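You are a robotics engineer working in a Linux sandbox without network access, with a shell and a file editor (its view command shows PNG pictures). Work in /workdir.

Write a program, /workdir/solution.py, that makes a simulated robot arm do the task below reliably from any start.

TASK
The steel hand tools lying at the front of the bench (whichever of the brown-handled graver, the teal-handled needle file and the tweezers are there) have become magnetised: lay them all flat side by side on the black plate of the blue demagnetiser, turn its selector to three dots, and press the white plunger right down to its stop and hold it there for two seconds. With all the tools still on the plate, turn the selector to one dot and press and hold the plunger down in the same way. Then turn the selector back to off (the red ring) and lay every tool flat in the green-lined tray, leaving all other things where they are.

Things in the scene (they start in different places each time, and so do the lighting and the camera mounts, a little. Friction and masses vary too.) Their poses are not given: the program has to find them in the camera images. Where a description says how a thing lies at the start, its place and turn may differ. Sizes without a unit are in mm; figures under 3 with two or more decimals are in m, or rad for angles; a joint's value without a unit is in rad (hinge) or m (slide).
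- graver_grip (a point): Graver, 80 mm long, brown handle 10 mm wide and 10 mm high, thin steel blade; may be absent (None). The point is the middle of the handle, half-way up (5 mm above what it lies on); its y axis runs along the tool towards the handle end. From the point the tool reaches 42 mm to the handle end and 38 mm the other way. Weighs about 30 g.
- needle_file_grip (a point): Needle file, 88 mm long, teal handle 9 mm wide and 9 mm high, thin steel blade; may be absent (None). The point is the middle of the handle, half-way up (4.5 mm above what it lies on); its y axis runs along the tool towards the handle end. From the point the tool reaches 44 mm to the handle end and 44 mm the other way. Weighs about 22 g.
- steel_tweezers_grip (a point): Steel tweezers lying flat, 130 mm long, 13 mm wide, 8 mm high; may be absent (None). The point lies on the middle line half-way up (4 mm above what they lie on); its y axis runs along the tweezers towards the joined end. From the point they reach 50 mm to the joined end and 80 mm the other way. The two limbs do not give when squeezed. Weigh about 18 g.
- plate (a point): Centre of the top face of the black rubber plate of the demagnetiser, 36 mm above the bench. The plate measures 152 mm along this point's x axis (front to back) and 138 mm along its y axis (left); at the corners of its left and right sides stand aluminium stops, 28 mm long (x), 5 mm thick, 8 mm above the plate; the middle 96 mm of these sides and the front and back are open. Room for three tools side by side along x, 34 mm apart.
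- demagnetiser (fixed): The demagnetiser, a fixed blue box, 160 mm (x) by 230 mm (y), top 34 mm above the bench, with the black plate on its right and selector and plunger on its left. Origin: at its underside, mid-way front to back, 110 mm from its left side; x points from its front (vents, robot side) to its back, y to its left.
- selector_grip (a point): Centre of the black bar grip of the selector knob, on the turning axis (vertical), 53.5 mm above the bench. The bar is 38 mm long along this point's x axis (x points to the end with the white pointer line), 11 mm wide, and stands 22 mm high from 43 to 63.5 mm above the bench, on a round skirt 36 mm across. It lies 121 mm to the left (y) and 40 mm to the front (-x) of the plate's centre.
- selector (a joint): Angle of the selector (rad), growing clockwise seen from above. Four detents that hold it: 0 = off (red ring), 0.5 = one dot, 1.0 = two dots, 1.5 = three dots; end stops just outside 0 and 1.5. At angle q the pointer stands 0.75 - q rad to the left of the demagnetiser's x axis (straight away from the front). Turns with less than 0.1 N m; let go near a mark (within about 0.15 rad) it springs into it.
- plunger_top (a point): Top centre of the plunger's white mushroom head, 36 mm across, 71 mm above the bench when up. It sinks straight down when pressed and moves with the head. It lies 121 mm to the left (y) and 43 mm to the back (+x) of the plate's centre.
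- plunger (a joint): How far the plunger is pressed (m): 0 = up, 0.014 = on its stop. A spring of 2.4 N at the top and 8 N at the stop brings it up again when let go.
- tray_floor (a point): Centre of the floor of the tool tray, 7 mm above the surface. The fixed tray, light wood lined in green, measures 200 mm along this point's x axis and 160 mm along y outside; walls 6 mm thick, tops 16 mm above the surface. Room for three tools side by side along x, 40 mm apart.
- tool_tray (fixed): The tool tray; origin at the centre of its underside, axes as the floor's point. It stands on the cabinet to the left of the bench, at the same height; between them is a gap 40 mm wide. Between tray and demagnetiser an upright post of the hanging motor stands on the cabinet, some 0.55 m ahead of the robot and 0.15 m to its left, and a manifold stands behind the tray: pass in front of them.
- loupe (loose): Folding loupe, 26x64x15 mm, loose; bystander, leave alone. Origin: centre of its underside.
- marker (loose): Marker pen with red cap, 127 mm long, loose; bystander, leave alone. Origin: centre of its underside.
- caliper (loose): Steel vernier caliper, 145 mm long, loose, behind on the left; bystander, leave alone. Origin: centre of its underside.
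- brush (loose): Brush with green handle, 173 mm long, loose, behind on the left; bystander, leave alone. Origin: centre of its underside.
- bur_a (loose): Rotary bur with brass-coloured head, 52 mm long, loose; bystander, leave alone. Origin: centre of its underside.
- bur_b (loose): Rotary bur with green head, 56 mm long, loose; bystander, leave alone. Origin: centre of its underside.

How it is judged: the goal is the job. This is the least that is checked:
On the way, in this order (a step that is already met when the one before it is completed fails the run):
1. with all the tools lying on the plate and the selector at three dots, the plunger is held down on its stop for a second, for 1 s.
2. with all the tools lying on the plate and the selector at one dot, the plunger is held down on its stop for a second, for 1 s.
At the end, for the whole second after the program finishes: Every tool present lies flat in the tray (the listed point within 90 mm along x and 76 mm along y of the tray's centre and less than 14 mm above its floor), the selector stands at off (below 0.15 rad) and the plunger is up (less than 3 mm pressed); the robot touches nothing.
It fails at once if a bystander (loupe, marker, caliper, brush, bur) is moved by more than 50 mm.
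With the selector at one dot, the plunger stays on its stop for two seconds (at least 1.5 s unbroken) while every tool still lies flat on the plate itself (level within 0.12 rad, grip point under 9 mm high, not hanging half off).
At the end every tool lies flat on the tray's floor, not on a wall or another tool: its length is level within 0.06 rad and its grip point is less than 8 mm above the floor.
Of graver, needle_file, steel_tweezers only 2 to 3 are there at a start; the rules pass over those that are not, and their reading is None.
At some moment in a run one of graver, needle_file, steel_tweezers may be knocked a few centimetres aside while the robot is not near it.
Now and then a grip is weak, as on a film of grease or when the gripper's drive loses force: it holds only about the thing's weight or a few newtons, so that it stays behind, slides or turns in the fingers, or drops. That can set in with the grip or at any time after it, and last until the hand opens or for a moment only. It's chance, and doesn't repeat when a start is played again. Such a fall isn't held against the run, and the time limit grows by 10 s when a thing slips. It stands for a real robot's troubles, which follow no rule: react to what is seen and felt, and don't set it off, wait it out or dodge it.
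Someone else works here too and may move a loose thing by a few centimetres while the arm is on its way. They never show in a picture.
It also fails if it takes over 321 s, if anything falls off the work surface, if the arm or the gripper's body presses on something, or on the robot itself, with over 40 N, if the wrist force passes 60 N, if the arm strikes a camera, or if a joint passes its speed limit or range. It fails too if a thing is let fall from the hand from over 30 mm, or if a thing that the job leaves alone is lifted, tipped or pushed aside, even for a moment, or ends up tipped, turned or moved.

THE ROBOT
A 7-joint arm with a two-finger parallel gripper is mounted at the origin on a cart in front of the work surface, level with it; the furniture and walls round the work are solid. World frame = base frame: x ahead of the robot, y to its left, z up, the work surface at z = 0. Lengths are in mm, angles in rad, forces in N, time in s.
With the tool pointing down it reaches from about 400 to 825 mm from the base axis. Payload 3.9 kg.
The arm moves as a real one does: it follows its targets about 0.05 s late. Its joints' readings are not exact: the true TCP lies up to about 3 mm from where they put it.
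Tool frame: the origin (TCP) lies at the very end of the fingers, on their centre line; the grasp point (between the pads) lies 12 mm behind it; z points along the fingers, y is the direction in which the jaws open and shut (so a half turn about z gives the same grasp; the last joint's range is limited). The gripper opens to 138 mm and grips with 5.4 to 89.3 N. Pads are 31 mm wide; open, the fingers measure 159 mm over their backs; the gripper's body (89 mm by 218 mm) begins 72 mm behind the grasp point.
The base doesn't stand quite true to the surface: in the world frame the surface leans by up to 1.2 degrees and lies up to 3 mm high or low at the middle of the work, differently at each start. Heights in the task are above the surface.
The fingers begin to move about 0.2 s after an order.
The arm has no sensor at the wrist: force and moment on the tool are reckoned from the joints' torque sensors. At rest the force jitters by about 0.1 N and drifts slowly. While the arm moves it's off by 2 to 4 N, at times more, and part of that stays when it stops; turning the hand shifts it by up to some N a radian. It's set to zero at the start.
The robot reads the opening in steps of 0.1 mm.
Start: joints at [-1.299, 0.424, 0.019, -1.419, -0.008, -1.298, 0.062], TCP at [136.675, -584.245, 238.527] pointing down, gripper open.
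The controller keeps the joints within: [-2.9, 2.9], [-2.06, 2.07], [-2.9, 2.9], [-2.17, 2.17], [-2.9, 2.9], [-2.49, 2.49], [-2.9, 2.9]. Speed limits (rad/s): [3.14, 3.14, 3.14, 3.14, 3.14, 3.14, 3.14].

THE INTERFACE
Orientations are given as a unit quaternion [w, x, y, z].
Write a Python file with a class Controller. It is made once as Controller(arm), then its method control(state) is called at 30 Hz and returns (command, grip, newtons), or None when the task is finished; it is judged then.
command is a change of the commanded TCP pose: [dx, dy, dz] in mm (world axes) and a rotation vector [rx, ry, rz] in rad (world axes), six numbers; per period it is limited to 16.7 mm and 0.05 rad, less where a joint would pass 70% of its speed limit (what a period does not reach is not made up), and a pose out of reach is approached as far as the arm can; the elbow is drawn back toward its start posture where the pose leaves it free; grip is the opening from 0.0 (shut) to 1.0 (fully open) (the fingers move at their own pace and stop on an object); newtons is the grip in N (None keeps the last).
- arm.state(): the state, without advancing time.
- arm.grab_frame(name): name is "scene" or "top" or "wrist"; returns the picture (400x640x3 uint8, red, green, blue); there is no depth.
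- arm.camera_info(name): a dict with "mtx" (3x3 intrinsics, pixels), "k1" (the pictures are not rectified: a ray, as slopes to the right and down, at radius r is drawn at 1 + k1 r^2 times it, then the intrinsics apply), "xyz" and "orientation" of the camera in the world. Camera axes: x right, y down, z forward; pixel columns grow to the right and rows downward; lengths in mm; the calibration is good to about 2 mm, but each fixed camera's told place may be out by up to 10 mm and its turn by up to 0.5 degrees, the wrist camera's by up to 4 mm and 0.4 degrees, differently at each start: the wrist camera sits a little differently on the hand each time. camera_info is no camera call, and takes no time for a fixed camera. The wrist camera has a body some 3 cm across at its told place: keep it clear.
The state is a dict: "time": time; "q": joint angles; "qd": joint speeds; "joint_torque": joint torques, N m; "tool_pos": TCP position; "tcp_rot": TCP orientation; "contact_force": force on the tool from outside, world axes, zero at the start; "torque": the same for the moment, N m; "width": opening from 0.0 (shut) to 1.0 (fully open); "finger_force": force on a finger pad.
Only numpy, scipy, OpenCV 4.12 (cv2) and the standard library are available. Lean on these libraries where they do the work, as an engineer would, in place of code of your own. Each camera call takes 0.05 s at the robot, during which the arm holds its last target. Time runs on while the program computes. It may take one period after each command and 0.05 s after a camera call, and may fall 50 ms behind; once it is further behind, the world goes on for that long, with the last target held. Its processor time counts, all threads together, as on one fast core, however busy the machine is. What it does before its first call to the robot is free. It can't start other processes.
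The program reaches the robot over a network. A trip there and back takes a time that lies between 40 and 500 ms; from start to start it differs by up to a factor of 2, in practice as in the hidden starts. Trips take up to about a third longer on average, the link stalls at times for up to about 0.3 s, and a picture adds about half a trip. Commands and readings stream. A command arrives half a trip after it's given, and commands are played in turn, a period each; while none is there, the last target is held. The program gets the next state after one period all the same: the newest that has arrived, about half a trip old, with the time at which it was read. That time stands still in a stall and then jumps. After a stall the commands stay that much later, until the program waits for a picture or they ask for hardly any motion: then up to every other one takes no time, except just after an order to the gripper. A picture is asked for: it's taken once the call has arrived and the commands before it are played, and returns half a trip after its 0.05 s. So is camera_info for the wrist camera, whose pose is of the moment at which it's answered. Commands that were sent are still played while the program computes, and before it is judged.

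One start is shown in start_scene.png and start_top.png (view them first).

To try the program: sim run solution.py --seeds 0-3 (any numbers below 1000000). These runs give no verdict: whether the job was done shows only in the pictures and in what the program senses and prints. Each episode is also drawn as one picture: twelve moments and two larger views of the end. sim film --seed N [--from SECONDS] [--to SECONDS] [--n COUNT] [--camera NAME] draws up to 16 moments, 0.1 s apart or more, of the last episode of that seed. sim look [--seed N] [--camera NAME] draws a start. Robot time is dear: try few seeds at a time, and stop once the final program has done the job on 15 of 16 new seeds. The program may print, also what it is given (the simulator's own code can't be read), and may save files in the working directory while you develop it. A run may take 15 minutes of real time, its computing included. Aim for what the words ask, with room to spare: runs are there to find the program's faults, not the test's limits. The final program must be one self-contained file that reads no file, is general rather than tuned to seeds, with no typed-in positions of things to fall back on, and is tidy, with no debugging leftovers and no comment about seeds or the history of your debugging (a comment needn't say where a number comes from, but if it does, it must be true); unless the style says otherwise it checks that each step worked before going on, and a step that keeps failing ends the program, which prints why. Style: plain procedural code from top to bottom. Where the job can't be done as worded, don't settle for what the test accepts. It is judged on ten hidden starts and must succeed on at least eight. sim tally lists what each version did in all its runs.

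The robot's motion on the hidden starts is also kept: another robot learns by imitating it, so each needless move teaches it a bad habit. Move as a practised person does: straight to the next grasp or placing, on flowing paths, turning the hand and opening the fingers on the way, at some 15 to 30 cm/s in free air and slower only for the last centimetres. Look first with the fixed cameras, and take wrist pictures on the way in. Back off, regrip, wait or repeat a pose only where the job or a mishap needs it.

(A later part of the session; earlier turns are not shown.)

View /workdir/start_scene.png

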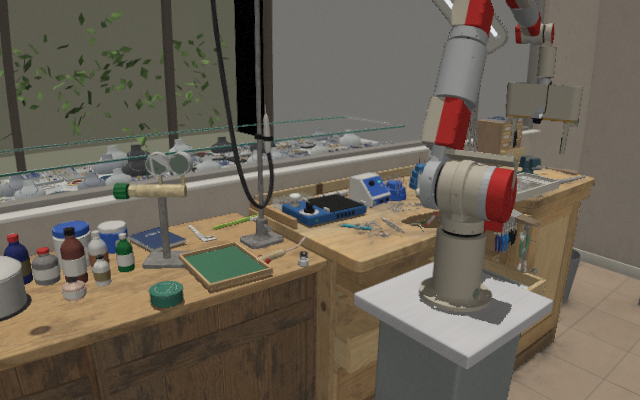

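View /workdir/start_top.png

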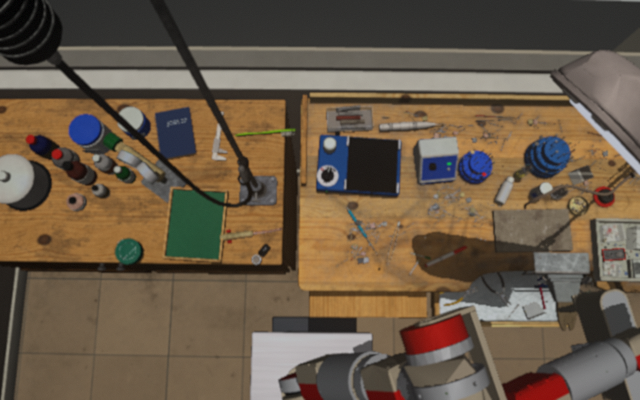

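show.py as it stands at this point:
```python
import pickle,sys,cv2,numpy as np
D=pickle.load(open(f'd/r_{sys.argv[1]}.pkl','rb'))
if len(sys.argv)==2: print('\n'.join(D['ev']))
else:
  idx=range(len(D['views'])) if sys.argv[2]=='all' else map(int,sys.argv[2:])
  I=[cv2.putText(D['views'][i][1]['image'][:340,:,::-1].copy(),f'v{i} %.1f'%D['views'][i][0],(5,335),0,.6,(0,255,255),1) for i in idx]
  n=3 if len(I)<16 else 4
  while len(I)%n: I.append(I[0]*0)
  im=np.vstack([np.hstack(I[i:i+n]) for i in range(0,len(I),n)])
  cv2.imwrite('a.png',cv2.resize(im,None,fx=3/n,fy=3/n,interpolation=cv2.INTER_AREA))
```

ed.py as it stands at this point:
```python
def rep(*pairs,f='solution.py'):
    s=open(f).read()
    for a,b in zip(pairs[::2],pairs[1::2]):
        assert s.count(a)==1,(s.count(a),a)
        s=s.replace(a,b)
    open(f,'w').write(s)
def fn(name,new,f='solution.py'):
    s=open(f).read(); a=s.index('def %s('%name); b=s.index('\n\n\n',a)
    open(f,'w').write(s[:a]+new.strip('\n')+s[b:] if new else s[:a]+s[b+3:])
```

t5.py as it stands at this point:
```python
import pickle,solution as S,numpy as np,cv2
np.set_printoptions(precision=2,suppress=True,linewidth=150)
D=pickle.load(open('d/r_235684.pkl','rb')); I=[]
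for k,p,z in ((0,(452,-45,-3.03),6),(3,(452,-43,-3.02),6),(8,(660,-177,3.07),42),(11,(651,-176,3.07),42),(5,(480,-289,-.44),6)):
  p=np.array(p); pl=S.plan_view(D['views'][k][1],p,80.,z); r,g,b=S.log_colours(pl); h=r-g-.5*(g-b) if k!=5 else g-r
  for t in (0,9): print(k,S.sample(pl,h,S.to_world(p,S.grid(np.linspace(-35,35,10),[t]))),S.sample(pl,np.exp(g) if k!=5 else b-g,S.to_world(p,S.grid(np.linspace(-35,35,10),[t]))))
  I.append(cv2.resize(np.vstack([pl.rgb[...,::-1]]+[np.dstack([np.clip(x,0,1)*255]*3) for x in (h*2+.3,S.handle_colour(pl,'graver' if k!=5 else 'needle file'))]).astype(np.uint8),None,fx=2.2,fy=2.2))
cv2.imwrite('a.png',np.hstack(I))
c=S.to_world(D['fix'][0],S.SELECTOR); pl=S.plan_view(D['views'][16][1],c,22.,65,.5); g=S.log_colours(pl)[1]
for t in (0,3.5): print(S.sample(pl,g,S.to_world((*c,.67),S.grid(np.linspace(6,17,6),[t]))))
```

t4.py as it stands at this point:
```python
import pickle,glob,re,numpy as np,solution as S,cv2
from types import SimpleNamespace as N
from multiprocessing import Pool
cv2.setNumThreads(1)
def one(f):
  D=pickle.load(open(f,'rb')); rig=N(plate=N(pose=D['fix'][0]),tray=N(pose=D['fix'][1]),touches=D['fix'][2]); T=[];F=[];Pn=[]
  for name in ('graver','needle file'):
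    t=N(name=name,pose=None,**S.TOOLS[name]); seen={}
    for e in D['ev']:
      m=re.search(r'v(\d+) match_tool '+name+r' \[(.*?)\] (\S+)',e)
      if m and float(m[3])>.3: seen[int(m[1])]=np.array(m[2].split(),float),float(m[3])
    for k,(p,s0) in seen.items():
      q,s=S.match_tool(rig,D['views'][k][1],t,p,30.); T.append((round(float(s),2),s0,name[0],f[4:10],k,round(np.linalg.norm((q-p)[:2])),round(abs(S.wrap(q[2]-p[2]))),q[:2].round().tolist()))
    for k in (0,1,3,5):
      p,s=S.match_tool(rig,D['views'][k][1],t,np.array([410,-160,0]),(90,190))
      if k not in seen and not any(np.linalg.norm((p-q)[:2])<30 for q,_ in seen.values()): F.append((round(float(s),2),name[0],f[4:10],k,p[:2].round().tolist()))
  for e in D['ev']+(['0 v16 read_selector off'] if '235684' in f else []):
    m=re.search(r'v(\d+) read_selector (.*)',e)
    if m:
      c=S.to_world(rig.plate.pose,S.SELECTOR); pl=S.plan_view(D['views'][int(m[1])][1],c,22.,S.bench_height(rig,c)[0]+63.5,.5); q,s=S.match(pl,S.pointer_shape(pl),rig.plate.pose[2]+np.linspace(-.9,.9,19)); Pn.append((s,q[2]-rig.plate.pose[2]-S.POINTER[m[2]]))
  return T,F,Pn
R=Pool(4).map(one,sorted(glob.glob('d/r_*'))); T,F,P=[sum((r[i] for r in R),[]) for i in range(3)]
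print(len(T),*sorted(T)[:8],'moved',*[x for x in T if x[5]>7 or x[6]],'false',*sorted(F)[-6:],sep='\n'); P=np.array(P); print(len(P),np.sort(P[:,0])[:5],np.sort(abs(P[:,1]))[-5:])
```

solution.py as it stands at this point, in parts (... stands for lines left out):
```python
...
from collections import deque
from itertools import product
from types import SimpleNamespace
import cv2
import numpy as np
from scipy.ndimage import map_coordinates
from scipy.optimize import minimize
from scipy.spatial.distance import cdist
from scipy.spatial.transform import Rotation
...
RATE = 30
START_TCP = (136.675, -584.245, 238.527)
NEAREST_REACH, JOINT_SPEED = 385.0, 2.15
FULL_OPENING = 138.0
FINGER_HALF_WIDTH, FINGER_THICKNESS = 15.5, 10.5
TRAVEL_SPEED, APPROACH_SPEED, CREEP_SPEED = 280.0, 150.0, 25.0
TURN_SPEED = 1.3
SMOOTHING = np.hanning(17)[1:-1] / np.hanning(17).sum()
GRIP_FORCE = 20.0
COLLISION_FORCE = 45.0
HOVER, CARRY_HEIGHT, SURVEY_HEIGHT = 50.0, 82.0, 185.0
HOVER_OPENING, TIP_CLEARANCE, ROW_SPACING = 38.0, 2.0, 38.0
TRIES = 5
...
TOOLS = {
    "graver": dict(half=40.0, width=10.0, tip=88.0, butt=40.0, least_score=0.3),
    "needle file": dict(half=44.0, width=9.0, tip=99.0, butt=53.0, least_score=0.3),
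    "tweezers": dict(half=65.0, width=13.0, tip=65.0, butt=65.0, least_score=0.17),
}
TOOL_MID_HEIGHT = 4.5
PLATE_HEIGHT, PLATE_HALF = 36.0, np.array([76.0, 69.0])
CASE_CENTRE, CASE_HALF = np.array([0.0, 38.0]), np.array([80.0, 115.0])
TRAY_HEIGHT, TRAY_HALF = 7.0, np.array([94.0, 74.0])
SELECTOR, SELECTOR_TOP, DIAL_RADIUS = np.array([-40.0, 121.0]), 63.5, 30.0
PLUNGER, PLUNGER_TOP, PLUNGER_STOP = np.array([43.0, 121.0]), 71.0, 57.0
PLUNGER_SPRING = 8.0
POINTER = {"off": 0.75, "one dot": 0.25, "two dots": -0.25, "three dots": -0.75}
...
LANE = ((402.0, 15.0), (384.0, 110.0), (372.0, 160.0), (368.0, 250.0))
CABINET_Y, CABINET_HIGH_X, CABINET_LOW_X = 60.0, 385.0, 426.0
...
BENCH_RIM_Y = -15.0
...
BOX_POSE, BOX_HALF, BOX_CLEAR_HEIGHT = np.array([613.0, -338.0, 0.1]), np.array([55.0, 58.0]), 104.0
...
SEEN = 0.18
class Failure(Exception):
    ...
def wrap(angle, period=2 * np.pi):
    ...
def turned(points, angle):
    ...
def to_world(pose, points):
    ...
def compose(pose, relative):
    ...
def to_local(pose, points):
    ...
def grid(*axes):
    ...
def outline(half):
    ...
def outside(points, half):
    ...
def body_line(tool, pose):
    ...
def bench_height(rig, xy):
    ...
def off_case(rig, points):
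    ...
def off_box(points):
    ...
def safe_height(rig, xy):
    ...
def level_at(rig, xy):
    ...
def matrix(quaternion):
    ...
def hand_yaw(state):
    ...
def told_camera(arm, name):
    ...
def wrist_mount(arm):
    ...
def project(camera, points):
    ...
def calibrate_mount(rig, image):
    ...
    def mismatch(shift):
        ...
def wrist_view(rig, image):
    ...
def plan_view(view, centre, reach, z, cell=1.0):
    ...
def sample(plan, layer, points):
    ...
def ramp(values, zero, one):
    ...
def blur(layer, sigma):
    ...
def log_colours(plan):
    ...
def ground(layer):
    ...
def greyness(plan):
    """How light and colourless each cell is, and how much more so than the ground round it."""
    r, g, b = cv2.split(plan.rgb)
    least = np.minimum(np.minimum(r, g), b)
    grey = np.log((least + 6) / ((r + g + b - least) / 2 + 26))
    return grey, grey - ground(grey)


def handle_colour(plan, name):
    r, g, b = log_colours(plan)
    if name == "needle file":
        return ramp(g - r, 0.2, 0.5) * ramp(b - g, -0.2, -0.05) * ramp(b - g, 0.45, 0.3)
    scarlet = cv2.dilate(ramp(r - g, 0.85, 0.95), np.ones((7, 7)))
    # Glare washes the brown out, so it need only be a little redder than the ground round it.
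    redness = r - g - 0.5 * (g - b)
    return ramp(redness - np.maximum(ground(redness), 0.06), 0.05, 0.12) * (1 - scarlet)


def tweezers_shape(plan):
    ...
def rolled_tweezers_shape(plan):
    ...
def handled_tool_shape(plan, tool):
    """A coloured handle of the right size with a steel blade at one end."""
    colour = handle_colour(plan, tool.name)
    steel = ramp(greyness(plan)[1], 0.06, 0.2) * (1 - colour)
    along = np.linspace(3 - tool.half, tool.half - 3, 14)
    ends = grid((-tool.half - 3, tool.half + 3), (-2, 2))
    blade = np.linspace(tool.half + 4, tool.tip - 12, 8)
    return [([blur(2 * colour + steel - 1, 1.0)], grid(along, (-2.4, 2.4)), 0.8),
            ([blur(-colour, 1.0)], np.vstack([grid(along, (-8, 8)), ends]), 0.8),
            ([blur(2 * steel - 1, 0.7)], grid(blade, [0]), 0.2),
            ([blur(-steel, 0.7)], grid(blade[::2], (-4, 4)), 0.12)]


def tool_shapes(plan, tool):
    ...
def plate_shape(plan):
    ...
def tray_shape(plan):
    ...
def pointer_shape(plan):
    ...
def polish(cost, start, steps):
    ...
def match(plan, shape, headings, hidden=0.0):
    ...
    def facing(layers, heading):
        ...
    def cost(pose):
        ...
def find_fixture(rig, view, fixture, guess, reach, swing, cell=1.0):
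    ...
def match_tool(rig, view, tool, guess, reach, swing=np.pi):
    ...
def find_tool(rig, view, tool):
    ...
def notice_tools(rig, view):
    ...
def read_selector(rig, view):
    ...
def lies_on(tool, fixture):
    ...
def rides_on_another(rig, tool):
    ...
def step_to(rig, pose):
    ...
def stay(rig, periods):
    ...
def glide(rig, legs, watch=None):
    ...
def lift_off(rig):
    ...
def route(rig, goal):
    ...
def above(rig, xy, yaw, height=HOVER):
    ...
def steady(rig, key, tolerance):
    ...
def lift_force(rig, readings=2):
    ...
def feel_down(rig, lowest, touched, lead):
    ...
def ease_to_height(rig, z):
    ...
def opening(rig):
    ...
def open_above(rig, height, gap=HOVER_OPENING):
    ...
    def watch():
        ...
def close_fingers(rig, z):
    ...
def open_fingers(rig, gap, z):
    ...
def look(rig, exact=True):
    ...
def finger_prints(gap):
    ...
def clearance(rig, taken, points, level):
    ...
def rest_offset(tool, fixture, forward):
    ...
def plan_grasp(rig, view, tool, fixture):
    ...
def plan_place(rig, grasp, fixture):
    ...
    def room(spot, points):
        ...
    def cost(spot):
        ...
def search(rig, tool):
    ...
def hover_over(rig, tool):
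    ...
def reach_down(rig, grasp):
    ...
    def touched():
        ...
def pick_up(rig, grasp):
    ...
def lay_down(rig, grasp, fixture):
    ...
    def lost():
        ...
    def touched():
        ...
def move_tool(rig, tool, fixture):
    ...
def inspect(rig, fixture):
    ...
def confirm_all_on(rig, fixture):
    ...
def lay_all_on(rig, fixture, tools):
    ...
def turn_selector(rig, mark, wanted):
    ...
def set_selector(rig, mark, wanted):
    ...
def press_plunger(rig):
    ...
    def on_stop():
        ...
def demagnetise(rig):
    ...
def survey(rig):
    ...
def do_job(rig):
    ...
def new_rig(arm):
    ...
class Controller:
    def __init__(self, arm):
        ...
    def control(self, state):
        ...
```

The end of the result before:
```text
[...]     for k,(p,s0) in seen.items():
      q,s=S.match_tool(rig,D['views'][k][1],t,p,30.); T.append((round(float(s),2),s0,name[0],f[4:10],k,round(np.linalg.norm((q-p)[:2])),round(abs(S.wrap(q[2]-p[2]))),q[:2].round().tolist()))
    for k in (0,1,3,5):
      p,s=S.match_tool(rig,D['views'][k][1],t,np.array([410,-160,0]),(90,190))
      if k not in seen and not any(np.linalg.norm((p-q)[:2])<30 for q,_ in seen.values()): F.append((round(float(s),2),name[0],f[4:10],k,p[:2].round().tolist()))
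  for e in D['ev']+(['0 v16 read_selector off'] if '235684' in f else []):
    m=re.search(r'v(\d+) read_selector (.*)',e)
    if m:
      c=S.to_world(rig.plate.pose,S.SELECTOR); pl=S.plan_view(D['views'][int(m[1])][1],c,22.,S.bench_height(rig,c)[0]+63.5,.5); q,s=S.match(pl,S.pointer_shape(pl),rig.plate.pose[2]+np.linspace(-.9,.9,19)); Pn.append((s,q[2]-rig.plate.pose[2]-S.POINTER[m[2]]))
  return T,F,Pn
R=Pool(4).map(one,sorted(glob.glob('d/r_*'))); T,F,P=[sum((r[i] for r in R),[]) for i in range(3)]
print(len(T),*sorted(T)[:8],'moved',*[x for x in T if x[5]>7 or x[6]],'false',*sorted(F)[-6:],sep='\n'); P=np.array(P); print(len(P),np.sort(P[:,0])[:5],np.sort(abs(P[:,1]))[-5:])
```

```bash
cd /workdir && cat > t5.py <<'E'
import pickle,numpy as np,solution as S,cv2
np.set_printoptions(precision=2,suppress=True,linewidth=200)
D=pickle.load(open('d/r_235684.pkl','rb')); P=np.array([401,323,3.2]); ims=[]
for k in (13,14,15,16,17,18,19,21):
    v=D['views'][k][1]; pl=S.plan_view(v,P,100.,11.)
    r,g,b=S.log_colours(pl); red=r-g-.5*(g-b)
    f=lambda L:np.array([np.median(S.sample(pl,L,S.to_world(P,S.grid(np.linspace(-30,30,13),[y])))) for y in range(-16,17,2)])
    print(k,v['xyz']);print(' red',f(red));print(' gnd',f(S.ground(red)));print(' r-g',f(r-g));print(' g-b',f(g-b))
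    c=S.handle_colour(pl,'graver')
    ims.append(np.vstack([pl.rgb[...,::-1],np.dstack([c*255]*3),np.dstack([np.clip(red*600+128,0,255)]*3)]))
cv2.imwrite('a.png',np.hstack(ims))
E
python3 t5.py; python3 show.py 235684 | sed -n '60,140p'
```

View /workdir/a.png

```text
13 [455.92 340.43 230.76]
 red [-0.55 -0.55 -0.58 -0.59 -0.59 -0.58 -0.25  0.05  0.09  0.05 -0.14 -0.71 -0.81 -0.83 -0.83 -0.75 -0.67]
 gnd [-0.55 -0.56 -0.57 -0.58 -0.58 -0.58 -0.58 -0.58 -0.58 -0.58 -0.58 -0.71 -0.81 -0.83 -0.83 -0.76 -0.67]
 r-g [-0.4  -0.41 -0.42 -0.43 -0.43 -0.43 -0.11  0.16  0.2   0.16 -0.02 -0.63 -0.8  -0.82 -0.82 -0.68 -0.52]
 g-b [0.31 0.32 0.32 0.31 0.31 0.31 0.28 0.25 0.25 0.25 0.23 0.08 0.03 0.02 0.02 0.11 0.3 ]
14 [456.31 338.89 250.34]
 red [-0.54 -0.55 -0.56 -0.57 -0.56 -0.34 -0.06  0.08  0.06 -0.09 -0.58 -0.76 -0.79 -0.8  -0.75 -0.68 -0.65]
 gnd [-0.54 -0.55 -0.55 -0.56 -0.56 -0.56 -0.56 -0.56 -0.56 -0.56 -0.61 -0.76 -0.79 -0.79 -0.76 -0.69 -0.65]
 r-g [-0.39 -0.39 -0.4  -0.41 -0.4  -0.19  0.07  0.18  0.17  0.03 -0.49 -0.74 -0.78 -0.78 -0.72 -0.54 -0.49]
 g-b [0.32 0.32 0.32 0.32 0.31 0.29 0.27 0.25 0.25 0.25 0.13 0.04 0.03 0.02 0.08 0.27 0.33]
15 [463.75 304.35 230.94]
 red [-0.64 -0.65 -0.65 -0.66 -0.65 -0.58 -0.05  0.15  0.14  0.03 -0.37 -0.7  -0.75 -0.75 -0.72 -0.66 -0.6 ]
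 gnd [-0.64 -0.65 -0.65 -0.65 -0.65 -0.65 -0.65 -0.65 -0.65 -0.65 -0.65 -0.7  -0.75 -0.74 -0.72 -0.66 -0.61]
 r-g [-0.48 -0.48 -0.49 -0.5  -0.49 -0.42  0.08  0.28  0.27  0.18 -0.25 -0.66 -0.73 -0.72 -0.68 -0.55 -0.45]
 g-b [0.33 0.33 0.33 0.33 0.33 0.32 0.28 0.25 0.26 0.27 0.24 0.09 0.04 0.05 0.07 0.2  0.31]
16 [443.61 297.29 310.43]
 red [-0.64 -0.65 -0.66 -0.67 -0.67 -0.59 -0.16  0.08  0.1  -0.02 -0.36 -0.7  -0.63 -0.63 -0.62 -0.72 -0.7 ]
 gnd [-0.65 -0.66 -0.66 -0.67 -0.67 -0.66 -0.66 -0.66 -0.66 -0.66 -0.66 -0.66 -0.66 -0.66 -0.67 -0.72 -0.72]
 r-g [-0.46 -0.47 -0.47 -0.48 -0.49 -0.41  0.    0.23  0.24  0.13 -0.23 -0.51 -0.57 -0.58 -0.55 -0.54 -0.52]
 g-b [0.36 0.36 0.36 0.37 0.37 0.36 0.31 0.29 0.28 0.29 0.25 0.13 0.09 0.09 0.11 0.22 0.35]
17 [444.5  296.8  311.28]
 red [-0.64 -0.65 -0.65 -0.66 -0.67 -0.61 -0.25  0.03  0.1   0.   -0.28 -0.67 -0.64 -0.65 -0.63 -0.7  -0.69]
 gnd [-0.65 -0.66 -0.66 -0.66 -0.66 -0.66 -0.66 -0.66 -0.66 -0.66 -0.66 -0.67 -0.67 -0.67 -0.67 -0.72 -0.72]
 r-g [-0.46 -0.47 -0.47 -0.48 -0.48 -0.43 -0.09  0.18  0.24  0.15 -0.13 -0.5  -0.59 -0.59 -0.57 -0.54 -0.53]
 g-b [0.36 0.36 0.36 0.36 0.36 0.36 0.32 0.28 0.28 0.28 0.26 0.15 0.09 0.09 0.1  0.19 0.32]
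18 [444.38 135.88 308.06]
 red [-0.75 -0.75 -0.75 -0.75 -0.76 -0.71 -0.16  0.36  0.43  0.41  0.23 -0.62 -1.06 -1.08 -1.07 -0.99 -0.8 ]
 gnd [-0.75 -0.75 -0.75 -0.75 -0.75 -0.75 -0.75 -0.75 -0.75 -0.75 -0.75 -0.79 -1.07 -1.08 -1.07 -1.01 -0.8 ]
 r-g [-0.56 -0.56 -0.56 -0.56 -0.57 -0.51  0.    0.48  0.55  0.52  0.32 -0.62 -1.08 -1.1  -1.08 -1.   -0.74]
 g-b [ 0.39  0.39  0.38  0.38  0.38  0.38  0.33  0.25  0.24  0.24  0.19 -0.   -0.03 -0.03 -0.03 -0.02  0.12]
19 [463.67 301.18 231.04]
 red [-0.64 -0.63 -0.63 -0.64 -0.63 -0.59 -0.13  0.17  0.15  0.08 -0.22 -0.65 -0.71 -0.71 -0.7  -0.66 -0.57]
 gnd [-0.63 -0.63 -0.64 -0.64 -0.64 -0.64 -0.64 -0.64 -0.64 -0.64 -0.64 -0.66 -0.71 -0.71 -0.7  -0.66 -0.59]
 r-g [-0.47 -0.47 -0.48 -0.48 -0.47 -0.43  0.01  0.28  0.28  0.2  -0.12 -0.57 -0.7  -0.69 -0.67 -0.55 -0.43]
 g-b [0.33 0.32 0.32 0.32 0.32 0.32 0.27 0.24 0.25 0.25 0.24 0.09 0.03 0.04 0.06 0.16 0.29]
21 [445.36 298.   312.5 ]
 red [-0.62 -0.63 -0.63 -0.64 -0.64 -0.63 -0.38 -0.02  0.1   0.06 -0.18 -0.53 -0.63 -0.64 -0.63 -0.64 -0.7 ]
 gnd [-0.62 -0.63 -0.63 -0.64 -0.64 -0.64 -0.64 -0.64 -0.64 -0.64 -0.64 -0.65 -0.65 -0.65 -0.65 -0.69 -0.72]
 r-g [-0.44 -0.45 -0.45 -0.46 -0.46 -0.46 -0.23  0.12  0.25  0.21 -0.02 -0.42 -0.57 -0.59 -0.58 -0.52 -0.53]
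 g-b [0.35 0.35 0.35 0.35 0.35 0.35 0.32 0.28 0.27 0.28 0.27 0.18 0.1  0.08 0.09 0.15 0.29]
39.7 v9 look [375.11 285.2   55.66   0.12] [ 0.12 -2.49  0.02]
39.7 v9 find_fixture tray True [401.37 321.39   0.1 ]
39.7 v9 plan_place [375.18 280.67   0.1 ] 20.986262538159593
41.2 v9 feel_down 5.0 low -12.0 ff 20.1 F 19.2 [375.18 280.67   1.89   0.1 ] [-1.28  2.44]
44.9 v10 look [ 637.44 -175.03   88.42   -0.05] [0.55 0.04 0.74]
44.9 v10 match_tool graver [ 635.51 -175.51    3.1 ] 0.76 d [-1.94 -0.48]
44.9 v10 match_tool tweezers [ 622.91 -136.68    3.11] 0.13 d [ 1.08 -0.21]
44.9 v10 match_tool tweezers [ 622.87 -136.7     3.11] 0.13 d [ 1.04 -0.24]
44.9 v10 plan_grasp [0. 0.] 26.00000000000002 1 0.0
46.5 v10 feel_down None low 40.4 ff 0.0 F 0.5 [ 635.51 -175.51   40.45   -0.04] [2.45 0.32]
47.0 v10 close_fingers 9.5 [-0.17  0.02 -0.91] 19.978854060173035
47.0 v10 plan_place [399.38 321.19   0.1 ] 17.833290168784607
50.5 v11 look [385.   321.19  52.25   0.1 ] [0.53 0.2  0.09]
50.5 v11 match_tool needle file [375.53 281.26   0.1 ] 0.79 d [-0.01  0.29]
50.5 v11 plan_place [399.38 321.19   0.1 ] 17.55978174019514
52.0 v11 feel_down 3.4 low -8.2 ff 20.0 F 4.5 [399.38 321.19   0.2    0.1 ] [-4.75  0.62]
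56.0 v12 look [ 621.83 -136.47   87.92   -0.06] [0.65 0.05 0.3 ]
56.0 v12 match_tool tweezers [ 621.78 -136.51    3.09] 0.77 d [-0.05 -0.05]
56.0 v12 plan_grasp [0. 0.] 29.000000000000025 1 0.0
57.2 v12 feel_down None low 39.9 ff 0.0 F -1.0 [ 621.78 -136.51   39.92   -0.05] [1.92 0.34]
57.7 v12 close_fingers 12.3 [-0.2  -0.   -0.88] 20.006120192010712
57.7 v12 plan_place [377.8  357.28   0.1 ] 16.00244598594287
61.0 v13 look [377.8  357.28  51.82   0.1 ] [-0.03 -0.43  0.14]
61.0 v13 match_tool graver [401.88 322.52   3.2 ] -0.03 d [1.92 0.92]
61.0 v13 match_tool graver [280.95 318.6    6.28] 0.12 d [-119.01   -3.  ]
61.0 v13 match_tool needle file [375.24 311.58   0.05] 0.92 d [-0.29 30.31]
61.0 v13 match_tool needle file [374.52 311.44   0.04] 0.92 d [-1.   30.17]
61.0 v13 plan_place [377.8  357.28   0.1 ] 16.00244598594287
62.8 v13 feel_down 2.8 low -8.2 ff 20.2 F 13.8 [377.8  357.28  -0.35   0.1 ] [-5.18  0.52]
64.3 v14 look [377.8  357.28  71.75   0.1 ] [ 0.15 -1.74 -0.09]
64.3 v14 match_tool tweezers [377.11 358.99   3.25] 0.65 d [-1.26  1.1 ]
64.3 v14 match_tool graver [401.02 325.79   3.11] -0.15 d [1.06 4.19]
64.3 v14 match_tool graver [276.59 347.     0.22] 0.1 d [-123.37   25.4 ]
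64.3 v14 match_tool needle file [374.37 312.87   0.05] 0.91 d [-0.16  1.43]
64.3 v14 the graver does not lie properly on the tray
66.0 v15 look [385.   321.6   52.23   0.1 ] [ 0.56 -0.66 -0.06]
66.0 v15 match_tool graver [399.78 322.55   3.18] -0.11 d [-0.18  0.95]
66.0 v15 match_tool graver [280.41 313.83   6.39] 0.09 d [-119.55   -7.77]
66.0 v15 the graver is not where it was
67.5 v16 look [368.   321.6  132.35   0.  ] [-0.9  -0.17 -0.55]
67.5 v16 match_tool graver [289.06 496.54   0.6 ] 0.04 d [-123.94  174.95]
68.7 v17 look [368.   321.39 132.23   0.  ] [ 0.46 -0.35  0.24]
68.7 v17 match_tool graver [288.33 496.82   0.58] 0.04 d [-124.67  175.43]
70.5 v18 look [368.   160.   128.74   0.  ] [0.4  0.05 0.47]
70.5 v18 match_tool graver [402.58 324.62  -3.09] 0.69 d [-10.42 164.62]
72.3 v19 look [385.   324.62  52.16   0.05] [ 1.4  -2.77  0.15]
72.3 v19 match_tool graver [387.67 321.77  -3.1 ] -0.1 d [-14.91  -2.85]
72.3 v19 match_tool graver [282.01 320.59   0.  ] 0.06 d [-120.56   -4.02]
72.3 v19 the graver is not where it was
73.8 v20 look [368.   324.62 132.29   0.  ] [-0.49  0.1  -0.41]
73.8 v20 match_tool graver [286.05 520.88  -0.45] 0.05 d [-126.95  196.26]
74.7 v21 look [368.   321.39 132.23   0.  ] [1.76 1.28 1.33]
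74.7 v21 match_tool graver [289.04 491.24  -0.03] 0.04 d [-123.96  169.85]
76.3 v22 look [368.   160.   128.74   0.  ] [-0.61  1.47  0.25]
76.3 v22 match_tool graver [402.73 323.63  -3.09] 0.69 d [-10.27 163.63]
76.3 v22 stopped: the graver could not be brought to the tray
[ WARN:0@3.616] global loadsave.cpp:1063 imwrite_ Unsupported depth image for selected encoder is fallbacked to CV_8U.
```

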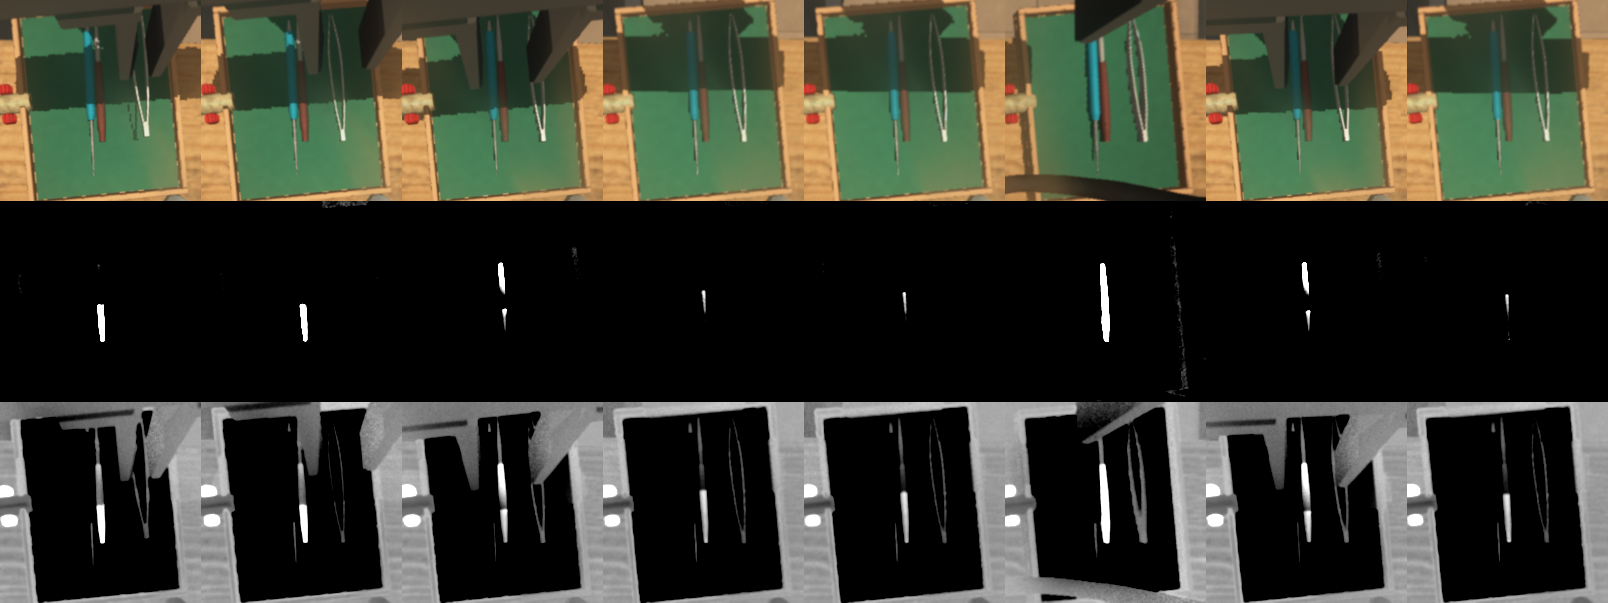

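```bash
cd /workdir && cp solution.py prev.py && cat > e.py <<'E'
from ed import *
rep('''def handle_colour(plan, name):
''','''def redness(plan):
    """How red each cell is, and how red the ground round it is."""
    r, g, b = log_colours(plan)
    red = r - g - 0.5 * (g - b)
    return red, ground(red)


def handle_colour(plan, name):
''','''    # Glare washes the brown out, so it need only be a little redder than the ground round it.
    redness = r - g - 0.5 * (g - b)
    return ramp(redness - np.maximum(ground(redness), 0.06), 0.05, 0.12) * (1 - scarlet)
''','''    # Glare tinges the brown with the colour of the ground round it, so little redness is asked for.
    red, around = redness(plan)
    least = np.maximum(around, 0.06 + 0.13 * np.clip(around, -0.7, 0))
    return ramp(red - least, 0.05, 0.12) * (1 - scarlet)
''','''    """A coloured handle of the right size with a steel blade at one end."""
    colour = handle_colour(plan, tool.name)
    steel = ramp(greyness(plan)[1], 0.06, 0.2) * (1 - colour)
''','''    """A coloured handle of the right size with a steel blade at one end.

    Parts of the handle that have lost their colour but still stand out are neutral.
    """
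    colour = handle_colour(plan, tool.name)
    faded = steel = ramp(greyness(plan)[1], 0.06, 0.2) * (1 - colour)
    if tool.name == "graver":
        faded = np.maximum(steel, ramp(np.subtract(*redness(plan)), 0.15, 0.3) * (1 - colour))
''','2 * colour + steel - 1','2 * colour + faded - 1')
rep("'235684' in f","'235684b' in f",f='t4.py')
E
python3 e.py; cat > t6.py <<'E'
import pickle,numpy as np,solution as S,cv2
from types import SimpleNamespace as N
D=pickle.load(open('d/r_235684.pkl','rb')); P=np.array([401,323,3.2])
rig=N(plate=N(pose=D['fix'][0]),tray=N(pose=D['fix'][1]),touches=D['fix'][2]);t=N(name='graver',pose=None,**S.TOOLS['graver'])
for k in range(13,23): print(k,S.match_tool(rig,D['views'][k][1],t,P,95.))
E
python3 t6.py; time python3 t4.py; ls -lt d | head -5
```

```text
13 (array([401.04037244, 322.5114463 ,   3.19807076]), np.float64(0.4999489188194275))
14 (array([400.9300069 , 324.47926792,   3.19734037]), np.float64(0.26249372959136963))
15 (array([399.74451033, 323.77176736,   3.20266638]), np.float64(0.5217190980911255))
16 (array([401.93085268, 323.43457846,   3.20003492]), np.float64(0.027431655675172806))
17 (array([401.80926169, 323.09156538,   3.1992392 ]), np.float64(0.02453707344830036))
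18 (array([401.39047405, 324.89975025,   3.19594024]), np.float64(0.7844885587692261))
19 (array([400.73684911, 323.4605018 ,   3.1992814 ]), np.float64(0.5046021342277527))
20 (array([403.18773031, 322.78092026,   3.19814855]), np.float64(0.040893081575632095))
21 (array([402.37552915, 322.64969246,   3.20269062]), np.float64(0.005598243325948715))
22 (array([402.70930805, 323.99913702,   3.18811036]), np.float64(0.8041746616363525))
481
(0.33, 0.37, 'n', '232907', 6, 3, 0, [599.0, -168.0])
(0.34, 0.34, 'g', '198487', 11, 0, 0, [632.0, -165.0])
(0.35, 0.35, 'g', '242008', 9, 0, 0, [620.0, -140.0])
(0.36, 0.36, 'g', '242008', 12, 4, 0, [678.0, -179.0])
(0.36, 0.36, 'n', '251972', 15, 1, 0, [638.0, -174.0])
(0.36, 0.37, 'n', '256329', 12, 0, 0, [649.0, -158.0])
(0.36, 0.39, 'n', '207592', 11, 13, 0, [639.0, -162.0])
(0.37, 0.41, 'g', '226153', 11, 2, 0, [579.0, -171.0])
moved
(0.36, 0.39, 'n', '207592', 11, 13, 0, [639.0, -162.0])
(0.48, 0.34, 'g', '235684', 3, 28, 0, [449.0, -43.0])
(0.65, 0.5, 'g', '235684', 8, 24, 0, [658.0, -177.0])
(0.72, 0.52, 'g', '235684', 11, 20, 0, [652.0, -177.0])
false
(0.12, 'g', '264173', 1, [323.0, -107.0])
(0.12, 'n', '238504', 3, [510.0, -337.0])
(0.13, 'g', '234702', 3, [304.0, -29.0])
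(0.13, 'g', '238504', 1, [389.0, -186.0])
(0.13, 'g', '254820', 1, [493.0, -115.0])
(0.13, 'n', '254820', 1, [489.0, -99.0])
79 [0.4561758  0.52037632 0.52288866 0.53266609 0.54834467] [0.06990706 0.07589186 0.08193467 0.08896331 0.12919324]
total 522036
-rw-r--r-- 1 agent agent 24754822 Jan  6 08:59 r_235684.pkl
-rw-r--r-- 1 agent agent 18587212 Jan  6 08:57 r_235684b.pkl
-rw-r--r-- 1 agent agent 16523671 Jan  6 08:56 r_242008.pkl
-rw-r--r-- 1 agent agent 13075259 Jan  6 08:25 r_226698.pkl

real	0m27.612s
user	1m9.113s
sys	0m33.119s
```

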